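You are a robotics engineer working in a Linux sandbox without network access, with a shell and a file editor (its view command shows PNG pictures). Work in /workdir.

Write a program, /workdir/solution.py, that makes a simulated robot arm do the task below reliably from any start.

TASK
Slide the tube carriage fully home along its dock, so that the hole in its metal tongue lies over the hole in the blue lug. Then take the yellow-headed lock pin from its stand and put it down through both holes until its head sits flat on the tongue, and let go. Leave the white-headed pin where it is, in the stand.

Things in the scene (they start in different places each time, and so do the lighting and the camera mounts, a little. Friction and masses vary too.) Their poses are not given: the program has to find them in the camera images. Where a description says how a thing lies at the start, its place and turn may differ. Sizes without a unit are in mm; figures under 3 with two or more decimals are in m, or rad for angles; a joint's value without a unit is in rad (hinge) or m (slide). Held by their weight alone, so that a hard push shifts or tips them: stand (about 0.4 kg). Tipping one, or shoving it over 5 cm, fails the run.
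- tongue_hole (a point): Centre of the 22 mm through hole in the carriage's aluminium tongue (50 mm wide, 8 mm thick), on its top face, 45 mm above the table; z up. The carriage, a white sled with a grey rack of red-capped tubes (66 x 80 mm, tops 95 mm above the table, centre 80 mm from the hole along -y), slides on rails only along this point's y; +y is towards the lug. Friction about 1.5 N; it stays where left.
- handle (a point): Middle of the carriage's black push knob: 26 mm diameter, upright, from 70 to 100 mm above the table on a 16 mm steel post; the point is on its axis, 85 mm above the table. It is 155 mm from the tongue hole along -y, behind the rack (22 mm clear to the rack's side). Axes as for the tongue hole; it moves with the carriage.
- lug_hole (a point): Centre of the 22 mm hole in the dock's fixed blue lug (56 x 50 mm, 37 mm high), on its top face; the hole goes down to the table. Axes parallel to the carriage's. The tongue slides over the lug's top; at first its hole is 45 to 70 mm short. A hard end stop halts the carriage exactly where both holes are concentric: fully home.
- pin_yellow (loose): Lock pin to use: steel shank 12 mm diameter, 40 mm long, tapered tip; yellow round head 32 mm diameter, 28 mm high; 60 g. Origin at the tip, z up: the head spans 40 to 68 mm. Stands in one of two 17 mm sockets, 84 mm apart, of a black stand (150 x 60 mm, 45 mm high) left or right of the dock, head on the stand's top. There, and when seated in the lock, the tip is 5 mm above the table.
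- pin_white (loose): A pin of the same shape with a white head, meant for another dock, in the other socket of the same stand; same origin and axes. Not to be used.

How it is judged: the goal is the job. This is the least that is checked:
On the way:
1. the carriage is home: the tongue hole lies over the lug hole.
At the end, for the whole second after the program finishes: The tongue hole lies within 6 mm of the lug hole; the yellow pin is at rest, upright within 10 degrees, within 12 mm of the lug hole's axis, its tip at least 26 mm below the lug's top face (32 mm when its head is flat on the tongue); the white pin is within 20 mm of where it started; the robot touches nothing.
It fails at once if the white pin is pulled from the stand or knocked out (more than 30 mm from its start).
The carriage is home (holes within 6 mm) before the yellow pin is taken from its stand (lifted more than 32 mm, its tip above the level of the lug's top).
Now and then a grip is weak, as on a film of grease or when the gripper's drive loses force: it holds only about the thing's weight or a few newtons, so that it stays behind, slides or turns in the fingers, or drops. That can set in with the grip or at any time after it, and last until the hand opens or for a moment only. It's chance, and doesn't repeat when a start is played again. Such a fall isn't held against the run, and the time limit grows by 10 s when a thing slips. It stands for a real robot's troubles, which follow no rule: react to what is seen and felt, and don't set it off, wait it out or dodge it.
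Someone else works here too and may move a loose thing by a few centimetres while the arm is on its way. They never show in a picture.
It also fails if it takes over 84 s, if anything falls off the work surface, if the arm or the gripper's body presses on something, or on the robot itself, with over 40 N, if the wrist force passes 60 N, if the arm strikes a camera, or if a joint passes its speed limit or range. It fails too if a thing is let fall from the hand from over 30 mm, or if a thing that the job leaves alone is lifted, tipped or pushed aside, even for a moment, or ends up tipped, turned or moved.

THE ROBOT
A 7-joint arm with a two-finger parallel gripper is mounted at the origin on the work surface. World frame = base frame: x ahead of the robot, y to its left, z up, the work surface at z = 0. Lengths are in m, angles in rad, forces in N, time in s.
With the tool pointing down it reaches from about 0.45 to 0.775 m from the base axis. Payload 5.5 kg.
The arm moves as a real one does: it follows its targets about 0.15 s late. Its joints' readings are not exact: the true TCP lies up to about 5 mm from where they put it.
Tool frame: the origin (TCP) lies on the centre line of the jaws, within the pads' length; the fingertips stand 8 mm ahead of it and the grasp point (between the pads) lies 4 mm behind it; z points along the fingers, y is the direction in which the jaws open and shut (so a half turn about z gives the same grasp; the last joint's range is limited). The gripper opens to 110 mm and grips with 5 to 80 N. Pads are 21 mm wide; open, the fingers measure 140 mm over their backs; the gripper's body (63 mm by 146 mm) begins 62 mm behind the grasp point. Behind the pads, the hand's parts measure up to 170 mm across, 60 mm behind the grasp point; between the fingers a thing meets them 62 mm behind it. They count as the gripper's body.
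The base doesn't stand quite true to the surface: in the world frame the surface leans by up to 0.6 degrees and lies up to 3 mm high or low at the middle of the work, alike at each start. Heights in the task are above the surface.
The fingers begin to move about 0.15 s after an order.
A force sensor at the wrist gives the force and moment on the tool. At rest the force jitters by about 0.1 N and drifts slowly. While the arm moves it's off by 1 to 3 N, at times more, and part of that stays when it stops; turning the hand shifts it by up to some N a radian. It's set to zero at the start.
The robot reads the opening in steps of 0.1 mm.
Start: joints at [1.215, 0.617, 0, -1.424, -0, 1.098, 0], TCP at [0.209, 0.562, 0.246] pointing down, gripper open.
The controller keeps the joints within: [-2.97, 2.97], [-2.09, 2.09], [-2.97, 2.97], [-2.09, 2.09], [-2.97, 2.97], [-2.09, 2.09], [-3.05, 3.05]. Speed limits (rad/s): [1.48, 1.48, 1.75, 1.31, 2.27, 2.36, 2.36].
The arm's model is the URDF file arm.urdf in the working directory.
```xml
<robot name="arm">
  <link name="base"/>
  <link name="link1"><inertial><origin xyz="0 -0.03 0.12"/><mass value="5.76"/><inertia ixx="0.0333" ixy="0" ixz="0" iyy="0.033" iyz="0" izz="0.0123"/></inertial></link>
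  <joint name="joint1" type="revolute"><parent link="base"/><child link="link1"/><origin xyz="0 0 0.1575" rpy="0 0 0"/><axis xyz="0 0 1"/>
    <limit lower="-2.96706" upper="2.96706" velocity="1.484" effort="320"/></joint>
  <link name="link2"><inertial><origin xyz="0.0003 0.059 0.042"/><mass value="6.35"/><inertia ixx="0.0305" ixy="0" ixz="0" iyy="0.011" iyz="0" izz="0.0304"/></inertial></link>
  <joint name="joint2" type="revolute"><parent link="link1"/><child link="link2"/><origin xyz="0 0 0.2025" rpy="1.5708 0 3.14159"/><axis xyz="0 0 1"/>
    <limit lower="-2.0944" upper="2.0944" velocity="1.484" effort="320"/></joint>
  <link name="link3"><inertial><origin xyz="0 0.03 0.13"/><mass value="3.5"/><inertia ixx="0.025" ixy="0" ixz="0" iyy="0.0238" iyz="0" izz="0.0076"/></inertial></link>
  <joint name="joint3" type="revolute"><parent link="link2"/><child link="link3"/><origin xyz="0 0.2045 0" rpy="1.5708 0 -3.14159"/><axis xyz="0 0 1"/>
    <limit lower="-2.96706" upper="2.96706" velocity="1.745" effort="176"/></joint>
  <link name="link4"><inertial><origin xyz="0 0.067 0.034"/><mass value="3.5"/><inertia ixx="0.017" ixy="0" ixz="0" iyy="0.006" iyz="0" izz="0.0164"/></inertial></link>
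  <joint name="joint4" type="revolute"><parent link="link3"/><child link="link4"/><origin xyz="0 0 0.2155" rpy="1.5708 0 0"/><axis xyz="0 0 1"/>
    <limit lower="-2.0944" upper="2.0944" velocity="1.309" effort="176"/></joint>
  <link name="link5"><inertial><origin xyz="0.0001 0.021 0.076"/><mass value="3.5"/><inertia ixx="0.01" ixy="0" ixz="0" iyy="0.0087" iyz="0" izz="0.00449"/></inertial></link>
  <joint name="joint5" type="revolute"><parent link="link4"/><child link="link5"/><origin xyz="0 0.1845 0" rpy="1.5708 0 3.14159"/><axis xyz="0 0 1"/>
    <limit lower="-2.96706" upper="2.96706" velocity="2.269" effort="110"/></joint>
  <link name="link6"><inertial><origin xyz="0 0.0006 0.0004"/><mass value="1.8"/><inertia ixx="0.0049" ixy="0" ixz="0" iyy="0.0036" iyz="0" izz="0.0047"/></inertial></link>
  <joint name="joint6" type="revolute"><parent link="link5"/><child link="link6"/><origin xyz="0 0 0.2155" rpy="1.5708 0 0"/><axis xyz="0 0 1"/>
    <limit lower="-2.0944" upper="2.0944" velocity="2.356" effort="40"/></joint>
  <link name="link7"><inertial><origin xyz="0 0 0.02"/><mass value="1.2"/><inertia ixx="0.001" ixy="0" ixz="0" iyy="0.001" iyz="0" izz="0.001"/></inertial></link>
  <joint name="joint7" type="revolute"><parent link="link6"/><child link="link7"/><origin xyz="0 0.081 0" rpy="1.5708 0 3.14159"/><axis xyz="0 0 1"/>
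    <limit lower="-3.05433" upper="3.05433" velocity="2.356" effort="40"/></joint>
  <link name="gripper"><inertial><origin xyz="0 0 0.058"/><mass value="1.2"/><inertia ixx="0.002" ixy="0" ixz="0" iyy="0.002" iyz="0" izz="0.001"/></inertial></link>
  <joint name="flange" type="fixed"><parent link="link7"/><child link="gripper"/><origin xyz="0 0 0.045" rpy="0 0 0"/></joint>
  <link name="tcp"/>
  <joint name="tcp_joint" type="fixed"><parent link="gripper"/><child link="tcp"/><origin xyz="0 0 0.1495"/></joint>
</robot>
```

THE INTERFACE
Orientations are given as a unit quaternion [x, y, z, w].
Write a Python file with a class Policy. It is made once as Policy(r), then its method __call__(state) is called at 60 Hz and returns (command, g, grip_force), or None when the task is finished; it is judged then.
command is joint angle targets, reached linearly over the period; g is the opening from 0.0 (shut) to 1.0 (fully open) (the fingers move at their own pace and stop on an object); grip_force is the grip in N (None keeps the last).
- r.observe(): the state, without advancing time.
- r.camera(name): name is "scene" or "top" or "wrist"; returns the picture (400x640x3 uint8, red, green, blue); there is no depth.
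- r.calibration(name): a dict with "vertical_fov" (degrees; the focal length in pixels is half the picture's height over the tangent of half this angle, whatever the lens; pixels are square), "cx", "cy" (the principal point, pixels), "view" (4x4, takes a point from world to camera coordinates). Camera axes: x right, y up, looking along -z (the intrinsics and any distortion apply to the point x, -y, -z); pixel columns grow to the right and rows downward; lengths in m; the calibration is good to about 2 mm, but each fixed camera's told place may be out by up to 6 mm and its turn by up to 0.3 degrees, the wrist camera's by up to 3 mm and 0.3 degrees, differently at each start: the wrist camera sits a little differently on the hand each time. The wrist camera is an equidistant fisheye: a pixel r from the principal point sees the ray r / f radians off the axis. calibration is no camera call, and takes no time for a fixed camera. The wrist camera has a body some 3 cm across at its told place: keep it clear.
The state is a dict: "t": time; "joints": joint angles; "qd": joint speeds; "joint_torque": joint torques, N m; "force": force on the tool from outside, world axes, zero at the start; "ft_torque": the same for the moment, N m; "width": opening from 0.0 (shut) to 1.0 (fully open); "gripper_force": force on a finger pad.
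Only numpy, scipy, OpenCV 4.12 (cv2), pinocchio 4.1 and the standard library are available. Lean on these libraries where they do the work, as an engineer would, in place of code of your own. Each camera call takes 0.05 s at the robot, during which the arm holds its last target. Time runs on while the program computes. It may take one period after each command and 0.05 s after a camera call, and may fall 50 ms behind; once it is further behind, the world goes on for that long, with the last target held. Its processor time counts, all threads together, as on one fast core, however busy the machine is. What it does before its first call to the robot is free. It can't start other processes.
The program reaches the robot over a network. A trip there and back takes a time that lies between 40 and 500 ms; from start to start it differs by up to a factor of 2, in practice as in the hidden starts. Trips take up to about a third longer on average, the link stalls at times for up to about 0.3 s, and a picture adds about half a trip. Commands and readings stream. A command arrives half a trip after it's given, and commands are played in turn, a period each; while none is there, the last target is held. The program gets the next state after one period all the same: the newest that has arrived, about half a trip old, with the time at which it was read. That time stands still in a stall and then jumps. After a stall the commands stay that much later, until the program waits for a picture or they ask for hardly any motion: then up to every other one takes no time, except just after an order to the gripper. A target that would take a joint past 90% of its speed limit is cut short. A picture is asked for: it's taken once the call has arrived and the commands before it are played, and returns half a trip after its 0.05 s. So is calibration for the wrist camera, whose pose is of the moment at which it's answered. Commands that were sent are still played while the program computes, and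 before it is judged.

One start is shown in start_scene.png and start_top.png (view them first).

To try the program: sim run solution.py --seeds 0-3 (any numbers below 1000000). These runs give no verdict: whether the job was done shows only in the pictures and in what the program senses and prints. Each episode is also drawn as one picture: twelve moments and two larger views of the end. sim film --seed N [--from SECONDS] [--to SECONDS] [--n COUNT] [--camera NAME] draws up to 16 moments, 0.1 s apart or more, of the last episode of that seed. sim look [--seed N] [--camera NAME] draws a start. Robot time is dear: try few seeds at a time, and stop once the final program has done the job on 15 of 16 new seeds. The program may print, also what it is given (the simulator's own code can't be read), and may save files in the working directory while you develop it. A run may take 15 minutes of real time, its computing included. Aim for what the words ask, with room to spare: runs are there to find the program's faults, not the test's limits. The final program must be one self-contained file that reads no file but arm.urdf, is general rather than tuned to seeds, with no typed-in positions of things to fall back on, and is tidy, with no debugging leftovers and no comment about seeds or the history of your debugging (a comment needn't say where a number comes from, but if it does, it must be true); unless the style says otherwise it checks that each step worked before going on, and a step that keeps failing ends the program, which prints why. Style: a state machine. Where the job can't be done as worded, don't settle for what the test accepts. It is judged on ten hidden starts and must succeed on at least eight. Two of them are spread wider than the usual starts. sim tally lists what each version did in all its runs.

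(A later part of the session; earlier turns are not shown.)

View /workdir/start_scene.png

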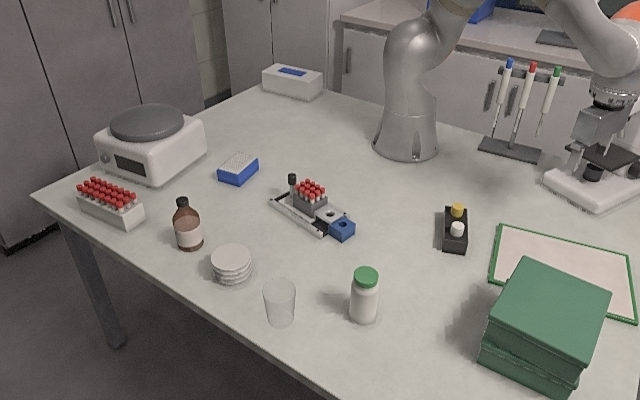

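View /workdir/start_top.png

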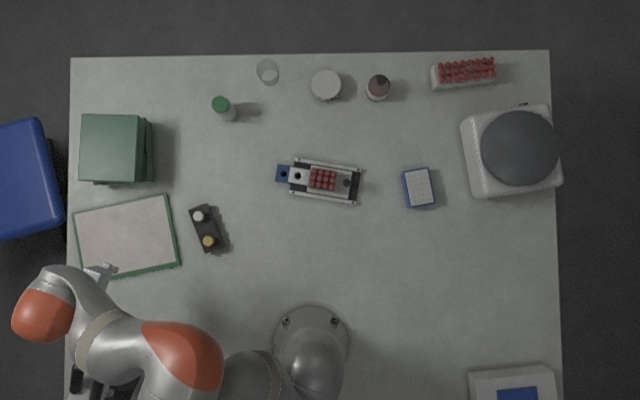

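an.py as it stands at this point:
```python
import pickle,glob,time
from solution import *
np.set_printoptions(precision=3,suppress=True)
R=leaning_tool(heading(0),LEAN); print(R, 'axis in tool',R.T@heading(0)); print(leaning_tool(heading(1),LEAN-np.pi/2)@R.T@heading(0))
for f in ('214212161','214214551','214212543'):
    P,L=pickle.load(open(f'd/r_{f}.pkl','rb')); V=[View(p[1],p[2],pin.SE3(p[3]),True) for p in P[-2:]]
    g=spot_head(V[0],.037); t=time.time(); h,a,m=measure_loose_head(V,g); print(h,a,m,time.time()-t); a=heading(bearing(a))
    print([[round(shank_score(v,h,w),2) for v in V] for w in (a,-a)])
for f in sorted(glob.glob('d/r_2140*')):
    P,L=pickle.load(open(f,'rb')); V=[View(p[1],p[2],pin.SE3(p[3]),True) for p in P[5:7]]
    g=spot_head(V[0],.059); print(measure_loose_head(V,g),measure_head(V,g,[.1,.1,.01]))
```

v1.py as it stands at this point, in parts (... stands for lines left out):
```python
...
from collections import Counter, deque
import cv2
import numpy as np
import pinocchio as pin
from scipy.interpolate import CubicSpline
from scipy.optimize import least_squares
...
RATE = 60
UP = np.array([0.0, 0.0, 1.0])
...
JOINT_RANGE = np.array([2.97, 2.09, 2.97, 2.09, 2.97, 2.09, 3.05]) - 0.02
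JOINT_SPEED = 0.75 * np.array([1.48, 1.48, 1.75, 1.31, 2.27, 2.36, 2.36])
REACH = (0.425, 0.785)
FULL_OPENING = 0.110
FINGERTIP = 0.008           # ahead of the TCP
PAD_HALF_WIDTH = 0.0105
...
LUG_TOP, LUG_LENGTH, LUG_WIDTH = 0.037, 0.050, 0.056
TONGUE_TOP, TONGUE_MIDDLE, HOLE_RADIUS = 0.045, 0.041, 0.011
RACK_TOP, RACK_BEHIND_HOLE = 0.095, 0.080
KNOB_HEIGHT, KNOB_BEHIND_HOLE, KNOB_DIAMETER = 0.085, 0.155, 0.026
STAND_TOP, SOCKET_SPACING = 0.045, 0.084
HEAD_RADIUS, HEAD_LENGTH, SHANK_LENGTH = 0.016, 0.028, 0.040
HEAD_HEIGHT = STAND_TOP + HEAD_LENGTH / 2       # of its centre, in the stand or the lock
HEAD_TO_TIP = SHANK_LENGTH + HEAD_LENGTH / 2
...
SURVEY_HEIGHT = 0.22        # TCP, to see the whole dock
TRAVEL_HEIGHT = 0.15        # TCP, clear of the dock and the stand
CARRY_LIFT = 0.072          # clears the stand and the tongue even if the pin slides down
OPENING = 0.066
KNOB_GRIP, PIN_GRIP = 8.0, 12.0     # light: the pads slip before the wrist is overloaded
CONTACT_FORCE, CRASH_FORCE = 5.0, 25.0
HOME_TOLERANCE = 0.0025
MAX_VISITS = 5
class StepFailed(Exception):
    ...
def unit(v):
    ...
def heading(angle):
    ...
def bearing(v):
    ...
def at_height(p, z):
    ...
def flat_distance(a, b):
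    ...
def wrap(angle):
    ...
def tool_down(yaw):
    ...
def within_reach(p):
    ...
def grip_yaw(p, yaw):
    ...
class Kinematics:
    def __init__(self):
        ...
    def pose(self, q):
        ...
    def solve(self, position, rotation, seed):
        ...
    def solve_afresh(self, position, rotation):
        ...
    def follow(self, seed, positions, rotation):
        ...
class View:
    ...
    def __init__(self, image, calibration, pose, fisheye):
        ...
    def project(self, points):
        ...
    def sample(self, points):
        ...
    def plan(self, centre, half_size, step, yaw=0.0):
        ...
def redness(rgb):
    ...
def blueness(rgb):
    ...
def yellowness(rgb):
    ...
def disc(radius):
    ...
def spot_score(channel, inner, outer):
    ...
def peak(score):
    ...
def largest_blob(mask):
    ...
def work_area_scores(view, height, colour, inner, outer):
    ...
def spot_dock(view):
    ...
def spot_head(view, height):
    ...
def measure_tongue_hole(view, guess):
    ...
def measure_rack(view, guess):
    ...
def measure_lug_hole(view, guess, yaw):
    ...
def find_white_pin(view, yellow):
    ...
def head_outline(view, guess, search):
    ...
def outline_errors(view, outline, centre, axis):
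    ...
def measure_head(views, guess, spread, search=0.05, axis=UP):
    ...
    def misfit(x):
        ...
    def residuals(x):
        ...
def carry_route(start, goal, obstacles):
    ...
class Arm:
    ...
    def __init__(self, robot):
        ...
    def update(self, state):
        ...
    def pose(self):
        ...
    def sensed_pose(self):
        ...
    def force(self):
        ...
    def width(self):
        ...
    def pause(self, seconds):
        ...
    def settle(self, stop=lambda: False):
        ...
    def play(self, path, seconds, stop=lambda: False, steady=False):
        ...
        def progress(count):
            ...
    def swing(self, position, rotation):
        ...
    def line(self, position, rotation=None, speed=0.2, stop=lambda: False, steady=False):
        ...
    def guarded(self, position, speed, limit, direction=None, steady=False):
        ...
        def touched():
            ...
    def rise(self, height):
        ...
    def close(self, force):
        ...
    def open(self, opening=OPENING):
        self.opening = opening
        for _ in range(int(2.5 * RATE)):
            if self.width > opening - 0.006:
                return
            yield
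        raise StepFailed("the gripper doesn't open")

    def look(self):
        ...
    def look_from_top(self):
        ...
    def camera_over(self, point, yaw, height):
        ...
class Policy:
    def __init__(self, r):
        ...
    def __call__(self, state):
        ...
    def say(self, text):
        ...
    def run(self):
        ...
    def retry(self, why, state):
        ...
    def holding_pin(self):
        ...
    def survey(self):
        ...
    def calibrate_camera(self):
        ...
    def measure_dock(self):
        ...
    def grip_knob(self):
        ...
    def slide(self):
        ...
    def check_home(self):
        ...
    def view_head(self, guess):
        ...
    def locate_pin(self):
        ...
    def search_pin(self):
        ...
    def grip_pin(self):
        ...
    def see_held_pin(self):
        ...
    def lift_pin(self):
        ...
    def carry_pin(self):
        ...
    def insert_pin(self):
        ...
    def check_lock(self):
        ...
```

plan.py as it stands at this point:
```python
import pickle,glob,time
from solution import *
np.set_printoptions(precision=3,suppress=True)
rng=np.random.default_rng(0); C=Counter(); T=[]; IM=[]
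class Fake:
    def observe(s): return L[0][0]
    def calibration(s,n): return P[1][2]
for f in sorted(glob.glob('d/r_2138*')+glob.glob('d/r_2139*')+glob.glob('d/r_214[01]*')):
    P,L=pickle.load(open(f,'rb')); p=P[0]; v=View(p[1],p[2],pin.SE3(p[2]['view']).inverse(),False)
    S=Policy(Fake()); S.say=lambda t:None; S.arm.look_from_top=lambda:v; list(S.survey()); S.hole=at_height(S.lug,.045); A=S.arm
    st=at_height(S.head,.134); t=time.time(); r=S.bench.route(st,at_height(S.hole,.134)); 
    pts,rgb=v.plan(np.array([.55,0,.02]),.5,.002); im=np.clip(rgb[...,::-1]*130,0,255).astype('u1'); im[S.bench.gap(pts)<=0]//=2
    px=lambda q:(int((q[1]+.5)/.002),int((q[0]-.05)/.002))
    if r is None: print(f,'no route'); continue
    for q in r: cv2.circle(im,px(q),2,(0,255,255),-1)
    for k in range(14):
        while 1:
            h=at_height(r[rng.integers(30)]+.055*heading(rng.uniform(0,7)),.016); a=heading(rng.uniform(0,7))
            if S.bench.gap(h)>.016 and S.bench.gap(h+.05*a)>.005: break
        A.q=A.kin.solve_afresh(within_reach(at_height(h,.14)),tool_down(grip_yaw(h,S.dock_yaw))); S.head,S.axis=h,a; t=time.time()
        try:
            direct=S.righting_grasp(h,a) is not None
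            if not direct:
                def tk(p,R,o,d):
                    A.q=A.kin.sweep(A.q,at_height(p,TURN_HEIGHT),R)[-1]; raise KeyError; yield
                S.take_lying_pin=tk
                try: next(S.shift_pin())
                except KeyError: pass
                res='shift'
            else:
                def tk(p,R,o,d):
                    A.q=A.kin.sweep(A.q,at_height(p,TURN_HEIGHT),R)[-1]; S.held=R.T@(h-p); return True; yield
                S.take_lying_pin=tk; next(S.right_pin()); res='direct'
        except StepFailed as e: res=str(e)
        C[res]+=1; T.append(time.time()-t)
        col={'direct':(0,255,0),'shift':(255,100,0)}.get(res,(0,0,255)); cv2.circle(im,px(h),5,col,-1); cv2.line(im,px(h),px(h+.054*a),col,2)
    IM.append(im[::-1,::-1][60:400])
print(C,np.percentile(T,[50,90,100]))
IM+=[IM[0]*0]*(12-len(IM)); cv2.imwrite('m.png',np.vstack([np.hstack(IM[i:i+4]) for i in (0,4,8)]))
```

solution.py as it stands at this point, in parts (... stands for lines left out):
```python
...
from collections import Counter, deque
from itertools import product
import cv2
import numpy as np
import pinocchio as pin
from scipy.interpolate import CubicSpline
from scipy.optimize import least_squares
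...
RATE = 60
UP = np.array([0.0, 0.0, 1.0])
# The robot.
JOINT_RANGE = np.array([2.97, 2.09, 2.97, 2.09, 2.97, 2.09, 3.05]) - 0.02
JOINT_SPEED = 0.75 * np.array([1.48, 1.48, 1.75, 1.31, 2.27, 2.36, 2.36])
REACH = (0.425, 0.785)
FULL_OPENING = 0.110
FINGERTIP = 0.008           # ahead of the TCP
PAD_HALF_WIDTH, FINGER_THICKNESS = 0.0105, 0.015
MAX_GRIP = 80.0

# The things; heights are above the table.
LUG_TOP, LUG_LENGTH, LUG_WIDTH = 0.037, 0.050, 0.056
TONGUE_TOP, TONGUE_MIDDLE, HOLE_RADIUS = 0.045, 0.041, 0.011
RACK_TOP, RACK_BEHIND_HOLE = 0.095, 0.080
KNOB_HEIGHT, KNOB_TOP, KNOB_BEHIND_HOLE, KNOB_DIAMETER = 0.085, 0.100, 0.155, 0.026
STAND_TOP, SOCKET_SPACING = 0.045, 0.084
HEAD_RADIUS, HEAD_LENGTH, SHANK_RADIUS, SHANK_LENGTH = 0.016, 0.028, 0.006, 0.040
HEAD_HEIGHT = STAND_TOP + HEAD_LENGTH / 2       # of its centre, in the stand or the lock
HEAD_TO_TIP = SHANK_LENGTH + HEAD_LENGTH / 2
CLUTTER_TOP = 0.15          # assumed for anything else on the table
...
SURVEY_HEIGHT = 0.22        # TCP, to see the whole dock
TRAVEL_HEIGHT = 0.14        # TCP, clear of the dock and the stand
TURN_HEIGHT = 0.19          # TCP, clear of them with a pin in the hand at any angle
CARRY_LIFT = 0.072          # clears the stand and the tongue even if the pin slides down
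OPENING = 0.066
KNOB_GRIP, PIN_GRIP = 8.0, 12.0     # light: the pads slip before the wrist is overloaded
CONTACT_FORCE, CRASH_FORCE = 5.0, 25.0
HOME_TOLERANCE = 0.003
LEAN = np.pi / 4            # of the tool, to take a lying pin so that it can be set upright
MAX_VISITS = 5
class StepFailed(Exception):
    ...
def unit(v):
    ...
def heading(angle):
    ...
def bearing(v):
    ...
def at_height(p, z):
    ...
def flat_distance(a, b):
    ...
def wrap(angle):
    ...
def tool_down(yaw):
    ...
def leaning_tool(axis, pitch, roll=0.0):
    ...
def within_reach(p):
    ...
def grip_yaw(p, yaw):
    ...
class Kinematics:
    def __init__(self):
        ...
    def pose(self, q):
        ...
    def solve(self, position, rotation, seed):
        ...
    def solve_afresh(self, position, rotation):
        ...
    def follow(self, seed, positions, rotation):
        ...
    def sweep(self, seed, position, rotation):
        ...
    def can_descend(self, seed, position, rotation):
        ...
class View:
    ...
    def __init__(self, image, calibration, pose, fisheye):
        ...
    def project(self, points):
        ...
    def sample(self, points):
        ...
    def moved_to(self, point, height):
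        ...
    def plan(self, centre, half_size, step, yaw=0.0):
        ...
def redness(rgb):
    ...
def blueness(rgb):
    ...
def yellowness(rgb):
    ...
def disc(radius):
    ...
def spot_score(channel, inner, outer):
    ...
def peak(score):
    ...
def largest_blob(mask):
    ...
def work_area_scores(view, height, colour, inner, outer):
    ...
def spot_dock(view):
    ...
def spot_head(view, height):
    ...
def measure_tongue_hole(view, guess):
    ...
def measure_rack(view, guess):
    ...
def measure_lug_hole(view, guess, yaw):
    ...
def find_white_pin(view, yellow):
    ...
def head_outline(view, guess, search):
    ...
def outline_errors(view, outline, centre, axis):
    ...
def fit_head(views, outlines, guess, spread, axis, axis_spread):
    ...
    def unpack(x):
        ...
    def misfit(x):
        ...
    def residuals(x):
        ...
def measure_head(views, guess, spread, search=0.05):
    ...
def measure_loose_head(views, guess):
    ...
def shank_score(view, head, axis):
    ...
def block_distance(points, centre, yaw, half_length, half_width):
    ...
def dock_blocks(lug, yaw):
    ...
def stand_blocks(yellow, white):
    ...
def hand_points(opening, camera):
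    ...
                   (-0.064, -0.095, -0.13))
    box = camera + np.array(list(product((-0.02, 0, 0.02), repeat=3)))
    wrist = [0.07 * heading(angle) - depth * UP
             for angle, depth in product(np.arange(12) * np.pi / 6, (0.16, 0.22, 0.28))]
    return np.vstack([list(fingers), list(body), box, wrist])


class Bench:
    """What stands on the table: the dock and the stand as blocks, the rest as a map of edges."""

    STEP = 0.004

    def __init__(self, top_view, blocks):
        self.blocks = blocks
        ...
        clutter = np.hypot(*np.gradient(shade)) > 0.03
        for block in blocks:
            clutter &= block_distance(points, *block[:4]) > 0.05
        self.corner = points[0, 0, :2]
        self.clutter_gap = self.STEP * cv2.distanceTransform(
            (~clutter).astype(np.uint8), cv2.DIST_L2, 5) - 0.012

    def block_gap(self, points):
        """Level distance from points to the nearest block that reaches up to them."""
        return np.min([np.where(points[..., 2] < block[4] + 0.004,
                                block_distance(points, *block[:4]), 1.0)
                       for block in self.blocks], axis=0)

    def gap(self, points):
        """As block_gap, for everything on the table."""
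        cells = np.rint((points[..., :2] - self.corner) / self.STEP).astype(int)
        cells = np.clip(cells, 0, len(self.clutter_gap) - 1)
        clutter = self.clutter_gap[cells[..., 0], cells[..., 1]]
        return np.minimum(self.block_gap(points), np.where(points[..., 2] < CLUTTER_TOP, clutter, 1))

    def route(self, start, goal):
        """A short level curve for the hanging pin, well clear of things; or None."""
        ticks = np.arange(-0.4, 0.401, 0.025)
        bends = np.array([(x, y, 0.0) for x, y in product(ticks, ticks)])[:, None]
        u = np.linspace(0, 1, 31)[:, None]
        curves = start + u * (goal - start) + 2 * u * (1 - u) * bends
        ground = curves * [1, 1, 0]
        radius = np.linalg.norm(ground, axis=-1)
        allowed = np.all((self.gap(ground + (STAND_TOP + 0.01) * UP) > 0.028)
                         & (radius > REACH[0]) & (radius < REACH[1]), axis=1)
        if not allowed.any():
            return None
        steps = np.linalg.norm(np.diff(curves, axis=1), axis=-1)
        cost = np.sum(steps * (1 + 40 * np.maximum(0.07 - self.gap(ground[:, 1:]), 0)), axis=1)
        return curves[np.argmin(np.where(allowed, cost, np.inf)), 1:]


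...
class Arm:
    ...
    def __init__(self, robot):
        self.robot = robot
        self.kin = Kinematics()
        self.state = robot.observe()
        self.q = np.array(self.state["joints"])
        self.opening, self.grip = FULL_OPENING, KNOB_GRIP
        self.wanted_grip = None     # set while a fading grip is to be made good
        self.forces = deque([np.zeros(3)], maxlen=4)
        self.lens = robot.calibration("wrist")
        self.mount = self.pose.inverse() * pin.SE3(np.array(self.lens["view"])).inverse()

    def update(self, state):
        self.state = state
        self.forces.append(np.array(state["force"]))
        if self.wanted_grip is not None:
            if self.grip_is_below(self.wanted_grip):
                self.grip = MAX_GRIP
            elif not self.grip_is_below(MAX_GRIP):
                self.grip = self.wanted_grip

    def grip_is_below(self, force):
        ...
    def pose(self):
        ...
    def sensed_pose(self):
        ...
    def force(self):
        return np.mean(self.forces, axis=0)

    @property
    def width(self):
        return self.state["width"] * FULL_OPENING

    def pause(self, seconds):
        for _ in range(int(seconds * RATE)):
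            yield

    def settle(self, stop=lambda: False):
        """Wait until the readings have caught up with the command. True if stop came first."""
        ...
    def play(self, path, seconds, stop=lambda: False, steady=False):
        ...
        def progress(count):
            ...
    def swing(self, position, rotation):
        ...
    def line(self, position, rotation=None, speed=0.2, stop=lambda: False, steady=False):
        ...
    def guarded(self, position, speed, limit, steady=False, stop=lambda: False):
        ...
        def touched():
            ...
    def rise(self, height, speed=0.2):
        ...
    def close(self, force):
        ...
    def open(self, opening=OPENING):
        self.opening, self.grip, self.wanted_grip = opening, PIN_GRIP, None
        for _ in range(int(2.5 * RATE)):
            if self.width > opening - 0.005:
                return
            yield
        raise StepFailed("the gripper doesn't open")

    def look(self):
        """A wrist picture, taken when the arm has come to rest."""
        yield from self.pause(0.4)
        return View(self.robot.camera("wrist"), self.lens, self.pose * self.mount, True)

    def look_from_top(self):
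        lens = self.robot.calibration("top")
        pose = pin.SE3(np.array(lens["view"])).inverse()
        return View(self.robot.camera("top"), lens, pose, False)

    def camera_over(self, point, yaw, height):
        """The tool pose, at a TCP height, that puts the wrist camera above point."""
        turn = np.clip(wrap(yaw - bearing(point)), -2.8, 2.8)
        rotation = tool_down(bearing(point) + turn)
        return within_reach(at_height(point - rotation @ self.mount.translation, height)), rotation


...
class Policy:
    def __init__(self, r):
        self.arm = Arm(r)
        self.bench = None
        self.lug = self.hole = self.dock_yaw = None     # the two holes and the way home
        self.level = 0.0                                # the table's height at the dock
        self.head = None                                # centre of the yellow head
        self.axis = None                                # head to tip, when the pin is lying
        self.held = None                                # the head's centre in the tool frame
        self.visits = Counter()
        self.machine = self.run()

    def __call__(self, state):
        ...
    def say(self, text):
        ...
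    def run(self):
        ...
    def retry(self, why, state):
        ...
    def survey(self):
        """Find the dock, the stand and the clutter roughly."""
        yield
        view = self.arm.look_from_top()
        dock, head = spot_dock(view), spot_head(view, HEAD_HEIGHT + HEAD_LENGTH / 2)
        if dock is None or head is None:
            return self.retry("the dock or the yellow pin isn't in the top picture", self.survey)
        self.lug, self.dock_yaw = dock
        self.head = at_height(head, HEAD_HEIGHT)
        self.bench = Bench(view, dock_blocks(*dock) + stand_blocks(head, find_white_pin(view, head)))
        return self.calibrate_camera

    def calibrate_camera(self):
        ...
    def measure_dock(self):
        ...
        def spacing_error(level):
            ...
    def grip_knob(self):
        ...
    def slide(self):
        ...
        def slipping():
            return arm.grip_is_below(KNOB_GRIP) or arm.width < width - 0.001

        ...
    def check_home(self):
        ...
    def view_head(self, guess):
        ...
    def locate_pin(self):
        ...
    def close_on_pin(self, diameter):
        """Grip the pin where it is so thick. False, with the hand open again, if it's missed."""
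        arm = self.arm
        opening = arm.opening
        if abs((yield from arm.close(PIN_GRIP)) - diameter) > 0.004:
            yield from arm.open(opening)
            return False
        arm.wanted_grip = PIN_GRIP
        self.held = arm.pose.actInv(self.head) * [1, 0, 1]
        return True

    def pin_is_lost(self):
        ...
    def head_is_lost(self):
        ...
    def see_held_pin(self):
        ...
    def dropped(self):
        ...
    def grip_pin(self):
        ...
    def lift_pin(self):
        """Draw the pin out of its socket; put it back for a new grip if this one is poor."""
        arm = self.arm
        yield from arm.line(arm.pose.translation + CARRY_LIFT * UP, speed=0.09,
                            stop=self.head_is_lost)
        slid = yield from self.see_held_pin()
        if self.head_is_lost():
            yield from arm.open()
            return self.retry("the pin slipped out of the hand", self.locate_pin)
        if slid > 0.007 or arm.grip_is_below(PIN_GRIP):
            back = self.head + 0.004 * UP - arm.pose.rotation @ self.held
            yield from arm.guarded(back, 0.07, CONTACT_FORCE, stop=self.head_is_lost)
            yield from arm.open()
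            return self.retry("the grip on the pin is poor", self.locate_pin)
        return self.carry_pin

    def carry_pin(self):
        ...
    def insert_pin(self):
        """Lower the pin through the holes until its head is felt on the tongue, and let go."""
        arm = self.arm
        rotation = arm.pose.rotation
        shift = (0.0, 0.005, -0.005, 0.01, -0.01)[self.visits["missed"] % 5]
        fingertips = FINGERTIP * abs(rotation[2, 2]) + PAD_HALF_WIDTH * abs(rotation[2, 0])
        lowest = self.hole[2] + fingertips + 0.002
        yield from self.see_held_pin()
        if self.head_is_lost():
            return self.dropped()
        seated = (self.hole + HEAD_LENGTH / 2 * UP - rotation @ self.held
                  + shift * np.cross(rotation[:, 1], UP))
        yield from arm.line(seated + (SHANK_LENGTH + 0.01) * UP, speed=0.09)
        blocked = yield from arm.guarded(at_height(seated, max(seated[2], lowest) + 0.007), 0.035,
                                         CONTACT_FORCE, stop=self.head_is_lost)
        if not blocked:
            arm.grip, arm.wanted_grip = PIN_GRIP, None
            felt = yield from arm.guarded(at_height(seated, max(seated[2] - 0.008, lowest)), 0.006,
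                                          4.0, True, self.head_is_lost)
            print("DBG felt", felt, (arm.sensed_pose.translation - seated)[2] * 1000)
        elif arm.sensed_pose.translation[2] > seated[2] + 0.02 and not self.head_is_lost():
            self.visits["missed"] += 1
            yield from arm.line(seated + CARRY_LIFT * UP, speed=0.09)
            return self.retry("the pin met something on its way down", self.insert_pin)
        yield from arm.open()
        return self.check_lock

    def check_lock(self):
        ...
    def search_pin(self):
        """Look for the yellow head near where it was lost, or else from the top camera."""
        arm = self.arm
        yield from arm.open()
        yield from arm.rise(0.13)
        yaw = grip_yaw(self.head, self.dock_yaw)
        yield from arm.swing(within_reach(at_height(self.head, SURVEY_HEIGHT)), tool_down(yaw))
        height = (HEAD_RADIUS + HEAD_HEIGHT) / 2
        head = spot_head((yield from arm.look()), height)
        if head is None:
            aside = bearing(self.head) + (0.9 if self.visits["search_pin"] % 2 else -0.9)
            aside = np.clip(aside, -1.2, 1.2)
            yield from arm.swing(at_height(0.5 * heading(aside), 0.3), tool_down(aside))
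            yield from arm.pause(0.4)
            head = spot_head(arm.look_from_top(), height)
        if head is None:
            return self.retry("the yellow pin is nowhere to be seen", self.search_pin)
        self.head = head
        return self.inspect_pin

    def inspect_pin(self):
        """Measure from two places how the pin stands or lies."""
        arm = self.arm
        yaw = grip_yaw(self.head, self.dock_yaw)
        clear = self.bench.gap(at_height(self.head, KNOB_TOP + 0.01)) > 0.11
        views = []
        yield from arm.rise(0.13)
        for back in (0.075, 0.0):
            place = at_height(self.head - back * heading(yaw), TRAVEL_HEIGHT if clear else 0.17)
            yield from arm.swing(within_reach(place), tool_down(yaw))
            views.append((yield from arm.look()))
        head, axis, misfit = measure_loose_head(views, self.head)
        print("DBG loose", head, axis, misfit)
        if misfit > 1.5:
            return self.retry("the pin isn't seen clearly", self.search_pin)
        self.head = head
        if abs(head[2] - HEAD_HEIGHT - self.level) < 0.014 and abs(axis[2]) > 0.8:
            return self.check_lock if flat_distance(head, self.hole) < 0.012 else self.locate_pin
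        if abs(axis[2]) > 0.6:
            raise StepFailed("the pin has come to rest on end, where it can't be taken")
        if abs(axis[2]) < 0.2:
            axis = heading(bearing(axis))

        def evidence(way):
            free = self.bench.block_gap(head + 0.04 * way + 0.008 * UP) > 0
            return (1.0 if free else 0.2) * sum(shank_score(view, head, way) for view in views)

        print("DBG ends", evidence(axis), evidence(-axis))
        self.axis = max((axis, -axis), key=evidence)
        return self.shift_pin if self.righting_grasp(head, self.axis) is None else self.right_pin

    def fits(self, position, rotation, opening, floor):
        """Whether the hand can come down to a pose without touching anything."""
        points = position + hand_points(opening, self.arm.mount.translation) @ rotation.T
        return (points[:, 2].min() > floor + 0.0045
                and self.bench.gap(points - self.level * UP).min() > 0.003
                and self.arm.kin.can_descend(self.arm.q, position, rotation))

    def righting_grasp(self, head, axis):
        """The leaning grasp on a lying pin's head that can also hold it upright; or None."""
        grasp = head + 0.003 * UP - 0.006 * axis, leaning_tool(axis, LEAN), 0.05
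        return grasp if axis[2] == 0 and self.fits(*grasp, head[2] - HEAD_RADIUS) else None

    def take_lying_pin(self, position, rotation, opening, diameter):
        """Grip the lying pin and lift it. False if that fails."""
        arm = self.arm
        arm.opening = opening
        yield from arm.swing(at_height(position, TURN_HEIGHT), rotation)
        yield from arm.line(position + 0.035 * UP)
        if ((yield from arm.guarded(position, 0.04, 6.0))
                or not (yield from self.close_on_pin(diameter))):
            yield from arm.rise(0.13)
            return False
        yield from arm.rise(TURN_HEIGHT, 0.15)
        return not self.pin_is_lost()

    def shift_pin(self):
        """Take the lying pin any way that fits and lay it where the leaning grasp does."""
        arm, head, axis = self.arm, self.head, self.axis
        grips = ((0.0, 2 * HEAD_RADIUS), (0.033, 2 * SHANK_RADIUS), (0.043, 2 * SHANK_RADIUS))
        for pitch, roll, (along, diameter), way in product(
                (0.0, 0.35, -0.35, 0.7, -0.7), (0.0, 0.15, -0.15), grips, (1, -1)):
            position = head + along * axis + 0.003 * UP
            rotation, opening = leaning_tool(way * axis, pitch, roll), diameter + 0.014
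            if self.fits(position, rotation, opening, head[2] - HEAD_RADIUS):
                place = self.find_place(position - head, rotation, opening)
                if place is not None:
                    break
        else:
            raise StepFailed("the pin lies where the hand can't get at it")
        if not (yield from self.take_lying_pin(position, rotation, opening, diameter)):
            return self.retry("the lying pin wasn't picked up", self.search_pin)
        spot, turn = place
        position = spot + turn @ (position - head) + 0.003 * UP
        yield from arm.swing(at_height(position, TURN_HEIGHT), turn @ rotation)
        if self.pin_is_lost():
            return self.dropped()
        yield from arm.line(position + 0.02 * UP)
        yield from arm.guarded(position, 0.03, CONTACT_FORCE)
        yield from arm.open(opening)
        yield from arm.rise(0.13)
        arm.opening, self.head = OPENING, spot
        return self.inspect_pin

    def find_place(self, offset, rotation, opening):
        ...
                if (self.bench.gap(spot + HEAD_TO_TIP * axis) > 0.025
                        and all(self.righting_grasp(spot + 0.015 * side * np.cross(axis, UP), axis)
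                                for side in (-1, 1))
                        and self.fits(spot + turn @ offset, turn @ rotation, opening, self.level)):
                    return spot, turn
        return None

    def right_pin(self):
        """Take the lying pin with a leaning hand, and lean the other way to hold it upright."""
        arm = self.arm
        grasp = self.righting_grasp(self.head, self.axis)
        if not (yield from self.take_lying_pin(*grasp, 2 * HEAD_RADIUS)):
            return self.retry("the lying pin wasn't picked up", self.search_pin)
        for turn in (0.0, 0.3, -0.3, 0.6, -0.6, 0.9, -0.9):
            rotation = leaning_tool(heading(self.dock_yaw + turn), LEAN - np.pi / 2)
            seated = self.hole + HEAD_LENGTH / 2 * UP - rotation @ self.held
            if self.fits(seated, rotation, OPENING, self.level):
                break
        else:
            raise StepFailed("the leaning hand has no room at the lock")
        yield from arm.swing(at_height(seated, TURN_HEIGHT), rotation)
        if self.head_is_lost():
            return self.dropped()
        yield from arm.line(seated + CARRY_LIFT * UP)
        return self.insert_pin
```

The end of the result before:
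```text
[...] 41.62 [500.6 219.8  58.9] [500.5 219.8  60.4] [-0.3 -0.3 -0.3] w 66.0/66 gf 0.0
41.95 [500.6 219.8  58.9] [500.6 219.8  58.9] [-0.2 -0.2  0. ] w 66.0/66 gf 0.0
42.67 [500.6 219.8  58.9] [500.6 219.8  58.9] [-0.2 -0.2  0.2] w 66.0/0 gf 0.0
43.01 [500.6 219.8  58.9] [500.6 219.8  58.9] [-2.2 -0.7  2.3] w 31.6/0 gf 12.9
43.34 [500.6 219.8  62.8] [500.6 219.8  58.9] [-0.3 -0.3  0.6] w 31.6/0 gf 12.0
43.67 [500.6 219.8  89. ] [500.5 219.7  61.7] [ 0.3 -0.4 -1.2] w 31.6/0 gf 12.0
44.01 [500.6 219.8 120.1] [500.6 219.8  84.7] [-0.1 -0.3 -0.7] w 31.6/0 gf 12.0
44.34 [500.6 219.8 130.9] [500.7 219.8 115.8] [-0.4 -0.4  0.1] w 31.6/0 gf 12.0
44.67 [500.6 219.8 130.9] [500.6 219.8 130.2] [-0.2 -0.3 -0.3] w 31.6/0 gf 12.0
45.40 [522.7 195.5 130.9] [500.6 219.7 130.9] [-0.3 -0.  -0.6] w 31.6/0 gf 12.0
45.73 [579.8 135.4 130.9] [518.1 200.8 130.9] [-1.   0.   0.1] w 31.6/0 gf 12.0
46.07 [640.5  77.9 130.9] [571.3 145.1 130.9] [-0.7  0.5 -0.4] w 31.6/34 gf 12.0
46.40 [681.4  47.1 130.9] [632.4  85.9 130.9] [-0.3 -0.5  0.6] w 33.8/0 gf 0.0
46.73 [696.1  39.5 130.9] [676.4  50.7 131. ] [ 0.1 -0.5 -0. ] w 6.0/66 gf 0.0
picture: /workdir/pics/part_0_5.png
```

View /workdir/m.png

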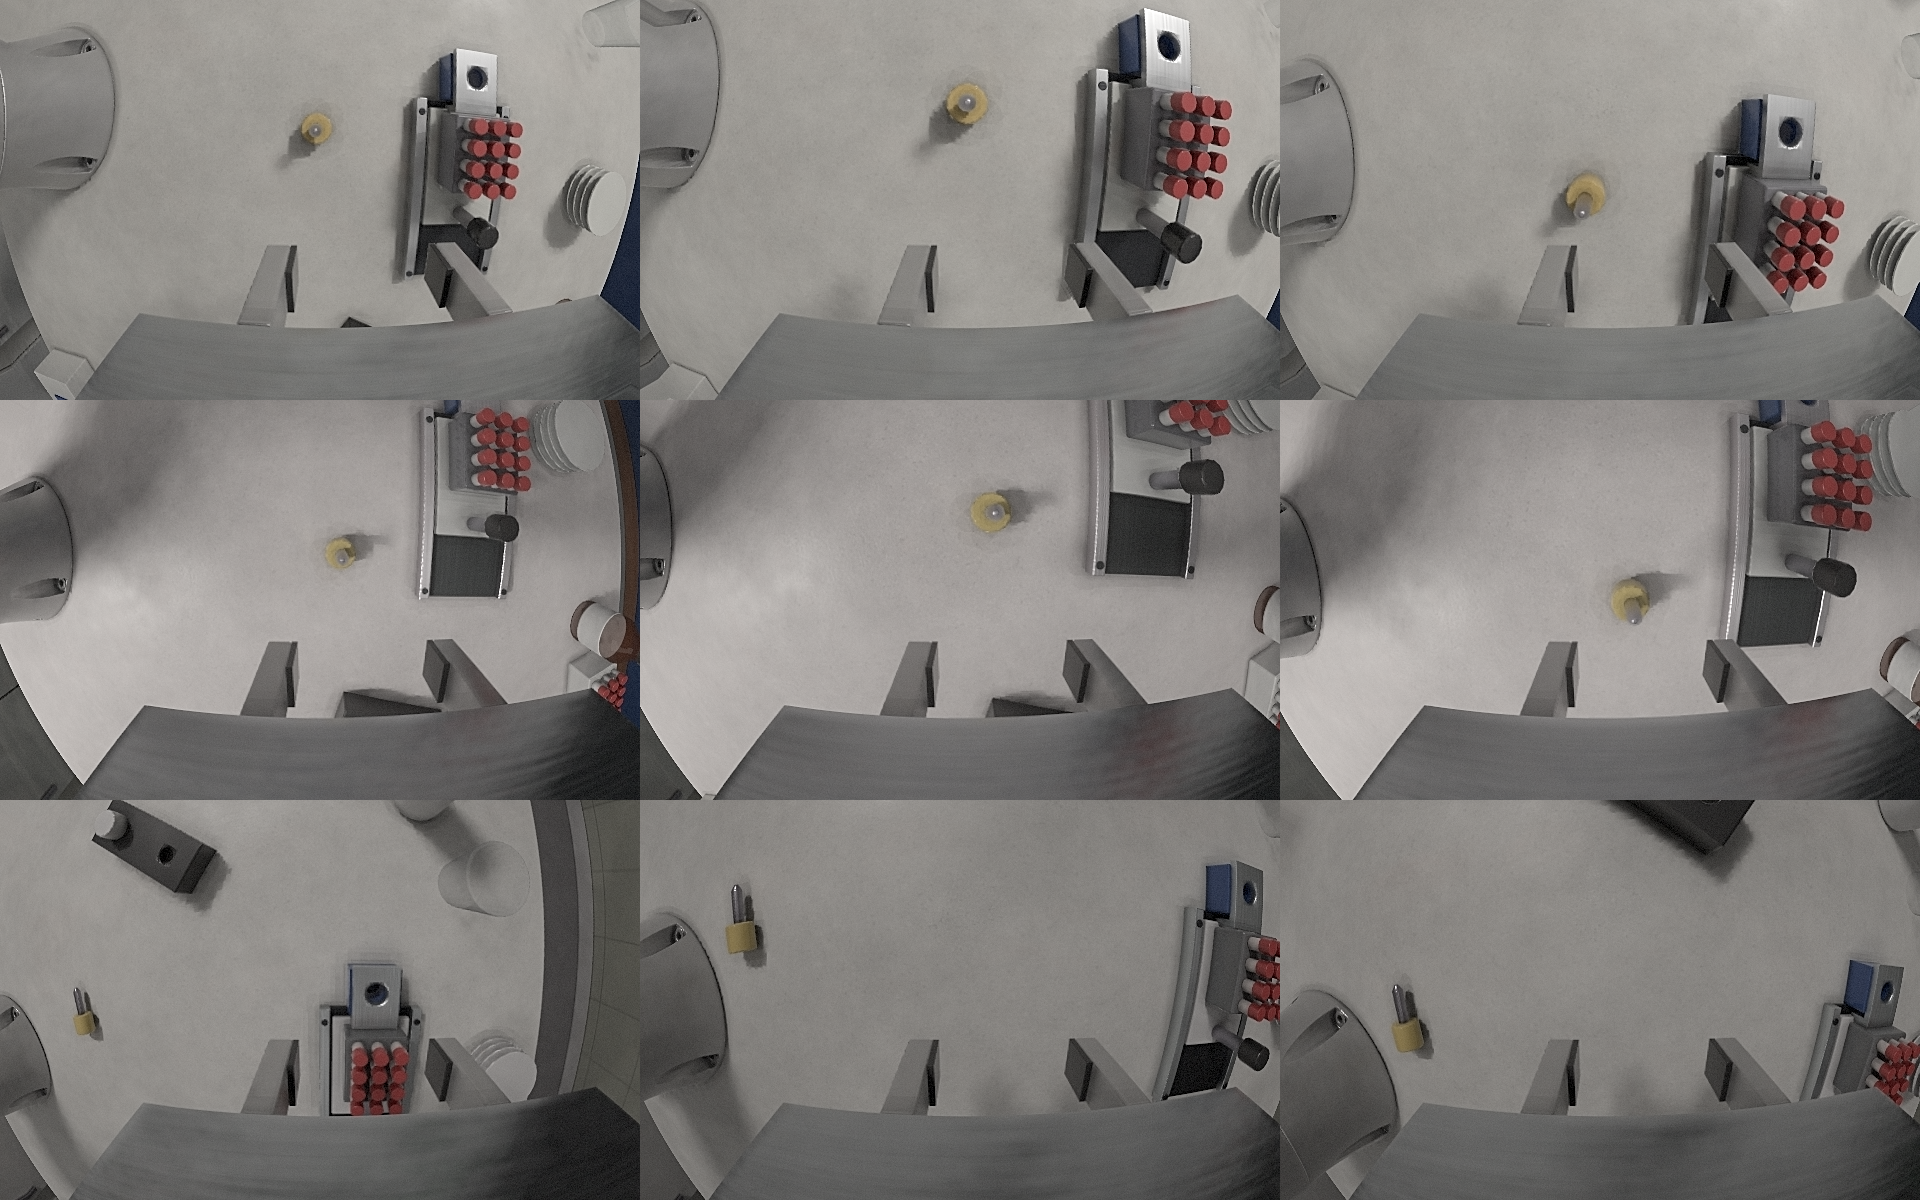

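```bash
cd /workdir; python3 - <<'E'
s=open('solution.py').read()
def rep(a,b):
    global s
    assert s.count(a)==1,(s.count(a),a); s=s.replace(a,b)
def between(a,b,new):
    global s
    i=s.index(a); j=s.index(b,i) if b else len(s); s=s[:i]+new+s[j:]
# no squeeze reflex
rep("MAX_GRIP = 80.0\n","")
rep("        self.wanted_grip = None     # set while a fading grip is to be made good\n","")
between("        if self.wanted_grip is not None:","    @property\n    def pose",'''
''')
rep('''    def pause(self''','''    @property
    def grip_is_weak(self):
        return self.state["gripper_force"] < 0.8 * self.grip

    def pause(self''')
rep("self.opening, self.grip, self.wanted_grip = opening, PIN_GRIP, None","self.opening = opening")
rep("arm.grip_is_below(KNOB_GRIP)","arm.grip_is_weak")
rep("arm.grip_is_below(PIN_GRIP)","arm.grip_is_weak")
rep("        arm.wanted_grip = PIN_GRIP\n","")
rep("            arm.grip, arm.wanted_grip = PIN_GRIP, None\n","")
rep('''self.visits["missed"] % 5]''','''self.misses]''')
rep('''self.visits["missed"] += 1''','''self.misses += 1''')
rep('''        self.visits = Counter()
''','''        self.misses = 0                                 # times the pin's tip missed the hole
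        self.visits = Counter()
''')
rep('''        shift = (0.0, 0.005, -0.005, 0.01, -0.01)[self.misses]
''','''        shift = 0.005 * ((self.misses + 1) // 2) * (-1) ** self.misses
''')
# fixed cameras
between("    def look_from_top(self):","    def camera_over",'''    def look_from(self, camera):
        """A picture from one of the fixed cameras."""
        lens = self.robot.calibration(camera)
        pose = pin.SE3(np.array(lens["view"])).inverse()
        return View(self.robot.camera(camera), lens, pose, False)

''')
s=s.replace("look_from_top()",'look_from("top")')
rep('''        self.bench = Bench(view, dock_blocks(*dock) + stand_blocks(head, find_white_pin(view, head)))
''','''        blocks = dock_blocks(*dock) + stand_blocks(head, find_white_pin(view, head))
        self.bench = Bench(view, self.arm.look_from("scene"), blocks)
''')
between("class Bench:","    def block_gap",'''def edges(rgb):
    shade = cv2.GaussianBlur(np.log(rgb.mean(axis=-1) + 0.05), (0, 0), 1)
    return np.hypot(*np.gradient(shade)) > 0.03


def distance_from(mask):
    return cv2.distanceTransform((~mask).astype(np.uint8), cv2.DIST_L2, 5)


class Bench:
    """What stands on the table: the dock and the stand as blocks, the rest from its edges."""

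    STEP = 0.004
    MARGIN = 0.012      # for the fixed cameras' errors

    def __init__(self, top_view, side_view, blocks):
        self.blocks, self.side_view = blocks, side_view
        points, rgb = top_view.plan(np.array([0.45, 0.0, 0.02]), 0.8, self.STEP)
        clutter = edges(rgb)
        for block in blocks:
            clutter &= block_distance(points, *block[:4]) > 0.05
        self.corner = points[0, 0, :2]
        self.clutter_gap = self.STEP * distance_from(clutter) - self.MARGIN
        bare_table = largest_blob(distance_from(edges(side_view.image)) > 2)
        self.side_gap = distance_from(~bare_table) + 2 * bare_table

''')
rep('''    def route(self''','''    def is_free(self, points):
        """Whether all points are clear. Over clutter, the side view must show table behind them."""
        view = self.side_view
        pixels = view.project(points).astype(np.float32)[None]
        side = cv2.remap(self.side_gap, pixels, None, cv2.INTER_NEAREST)[0]
        side = side / view.focal * np.linalg.norm(points - view.position, axis=-1)
        over_clutter = (side > self.MARGIN) & (points[:, 2] > STAND_TOP + self.MARGIN)
        return np.where(over_clutter, self.block_gap(points), self.gap(points)).min() > 0.003

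    def route(self''')
rep("self.side_gap = distance_from(~bare_table) + 2 * bare_table","self.side_gap = distance_from(~bare_table)")
rep("self.bench.gap(points - self.level * UP).min() > 0.003","self.bench.is_free(points - self.level * UP)")
rep('''        if abs(axis[2]) > 0.6:
            raise StepFailed("the pin has come to rest on end, where it can't be taken")
''','''        if abs(axis[2]) > 0.8:
            self.axis = UP
            return self.retry("the pin is standing on its head", self.shift_pin)
''')
between("    def shift_pin(self):","    def right_pin",'''    def shifting_grasps(self):
        """Grasps to try on the fallen pin, best first.

        Each is the TCP's offset from the head, the tool's rotation and the width gripped,
        and comes with the turn that lays the pin flat.
        """
        if self.axis[2] == 1:
            ways = [(heading(angle), -LEAN) for angle in np.arange(8) * np.pi / 4]
            grips = [(0.036, 2 * SHANK_RADIUS)]
        else:
            ways = [(heading(bearing(self.axis)), pitch) for pitch in (0, 0.35, -0.35, 0.7, -0.7)]
            grips = [(0.0, 2 * HEAD_RADIUS), (0.033, 2 * SHANK_RADIUS), (0.043, 2 * SHANK_RADIUS)]
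        for (flat, pitch), roll, (along, width), flip in product(ways, (0, 0.15, -0.15), grips,
                                                                 (0, np.pi)):
            flatten = pin.Quaternion.FromTwoVectors(self.axis, flat).matrix()
            rotation = flatten.T @ leaning_tool(flat, pitch, roll) @ pin.exp3(flip * UP)
            yield along * self.axis + 0.003 * flatten.T @ UP, rotation, width, flatten

    def shift_pin(self):
        """Take the fallen pin any way that fits and lay it where the leaning grasp does."""
        arm = self.arm
        for offset, rotation, width, flatten in self.shifting_grasps():
            opening = width + 0.014
            if self.fits(self.head + offset, rotation, opening, self.head[2] - HEAD_RADIUS):
                place = self.find_place(offset, rotation, opening, flatten)
                if place is not None:
                    break
        else:
            raise StepFailed("the pin lies where the hand can't get at it")
        if not (yield from self.take_fallen_pin(self.head + offset, rotation, opening, width)):
            return self.retry("the fallen pin wasn't picked up", self.search_pin)
        spot, turn = place
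        position = spot + turn @ offset + 0.003 * UP
        yield from arm.swing(at_height(position, TURN_HEIGHT), turn @ rotation)
        if self.pin_is_lost():
            return self.dropped()
        yield from arm.line(position + 0.02 * UP)
        yield from arm.guarded(position, 0.03, CONTACT_FORCE)
        yield from arm.open(opening)
        yield from arm.rise(0.13)
        arm.opening, self.head = OPENING, spot
        return self.inspect_pin

    def find_place(self, offset, rotation, opening, flatten):
        """A free spot for the head and a turn of the pin that allow the leaning grasp; or None."""
        spots = np.array([at_height(radius * heading(angle), HEAD_RADIUS + self.level)
                          for radius, angle in product(np.arange(0.46, 0.69, 0.03),
                                                       np.arange(-0.9, 0.91, 0.06))])
        room = self.bench.gap(spots)
        cost = np.linalg.norm(spots - self.head, axis=1) + 8 * np.maximum(0.1 - room, 0)
        angles = sorted(np.arange(-3, 5) * np.pi / 4, key=abs)
        for spot, angle in product(spots[np.argsort(cost)[:25]], angles):
            turn = pin.exp3(angle * UP) @ flatten
            axis = heading(bearing(turn @ self.axis))
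            rolled = [spot + 0.015 * side * np.cross(axis, UP) for side in (-1, 1)]
            if (self.bench.gap(spot + HEAD_TO_TIP * axis) > 0.025
                    and self.fits(spot + turn @ offset, turn @ rotation, opening, self.level)
                    and all(self.righting_grasp(head, axis) for head in rolled)):
                return spot, turn
        return None

''')
s=s.replace("take_lying_pin","take_fallen_pin").replace('"the lying pin wasn\'t','"the fallen pin wasn\'t').replace("Grip the lying pin and","Grip the fallen pin and")
open('solution.py','w').write(s)
s=open('plan.py').read().replace("take_lying_pin","take_fallen_pin").replace("S.arm.look_from_top=lambda:v","S.arm.look_from=lambda n:v if n=='top' else sv")
s=s.replace("""    S=Policy""","""    sv=View(SC[1],SC[2],pin.SE3(SC[2]['view']).inverse(),False)
    S=Policy""").replace("class Fake","SC=pickle.load(open(glob.glob('d/p_*')[0],'rb'))[0][-1]\nclass Fake").replace("S.head,S.axis=h,a;","a=UP if k%2 else a; S.head,S.axis=h,a;").replace("C[res]","C[res,k%2]")
open('plan.py','w').write(s)
E
OMP_NUM_THREADS=1 python3 plan.py; cat > an.py <<'E'
import pickle,glob
from solution import *
R=[]
for f in sorted(glob.glob('d/start*')):
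    D=pickle.load(open(f,'rb')); V={k:View(D[k][0],D[k][1],pin.SE3(D[k][1]['view']).inverse(),False) for k in('top','scene')}
    dock=spot_dock(V['top']); B=Bench(V['top'],V['scene'],dock_blocks(*dock)); im=D['scene'][0][...,::-1].copy(); im[B.side_gap>0]=(0,160,0); R.append(im)
    for t in (0,.3,-.3,.6,-.6,.9,-.9):
        r=leaning_tool(heading(dock[1]+t),-LEAN); print(B.is_free(at_height(dock[0],.065)+hand_points(.066,np.array([-.075,.018,-.13]))@r.T),end=' ')
    print()
cv2.imwrite('m.png',np.hstack(R))
E
python3 an.py
```

View /workdir/m.png

```text
Counter({('shift', 1): 74, ('shift', 0): 50, ('direct', 0): 18, ("the pin lies where the hand can't get at it", 0): 8, ("the pin lies where the hand can't get at it", 1): 3, ('the leaning hand has no room at the lock', 0): 1}) [0.046 0.301 0.682]
False False False False False False False 
True False True False False False False
```

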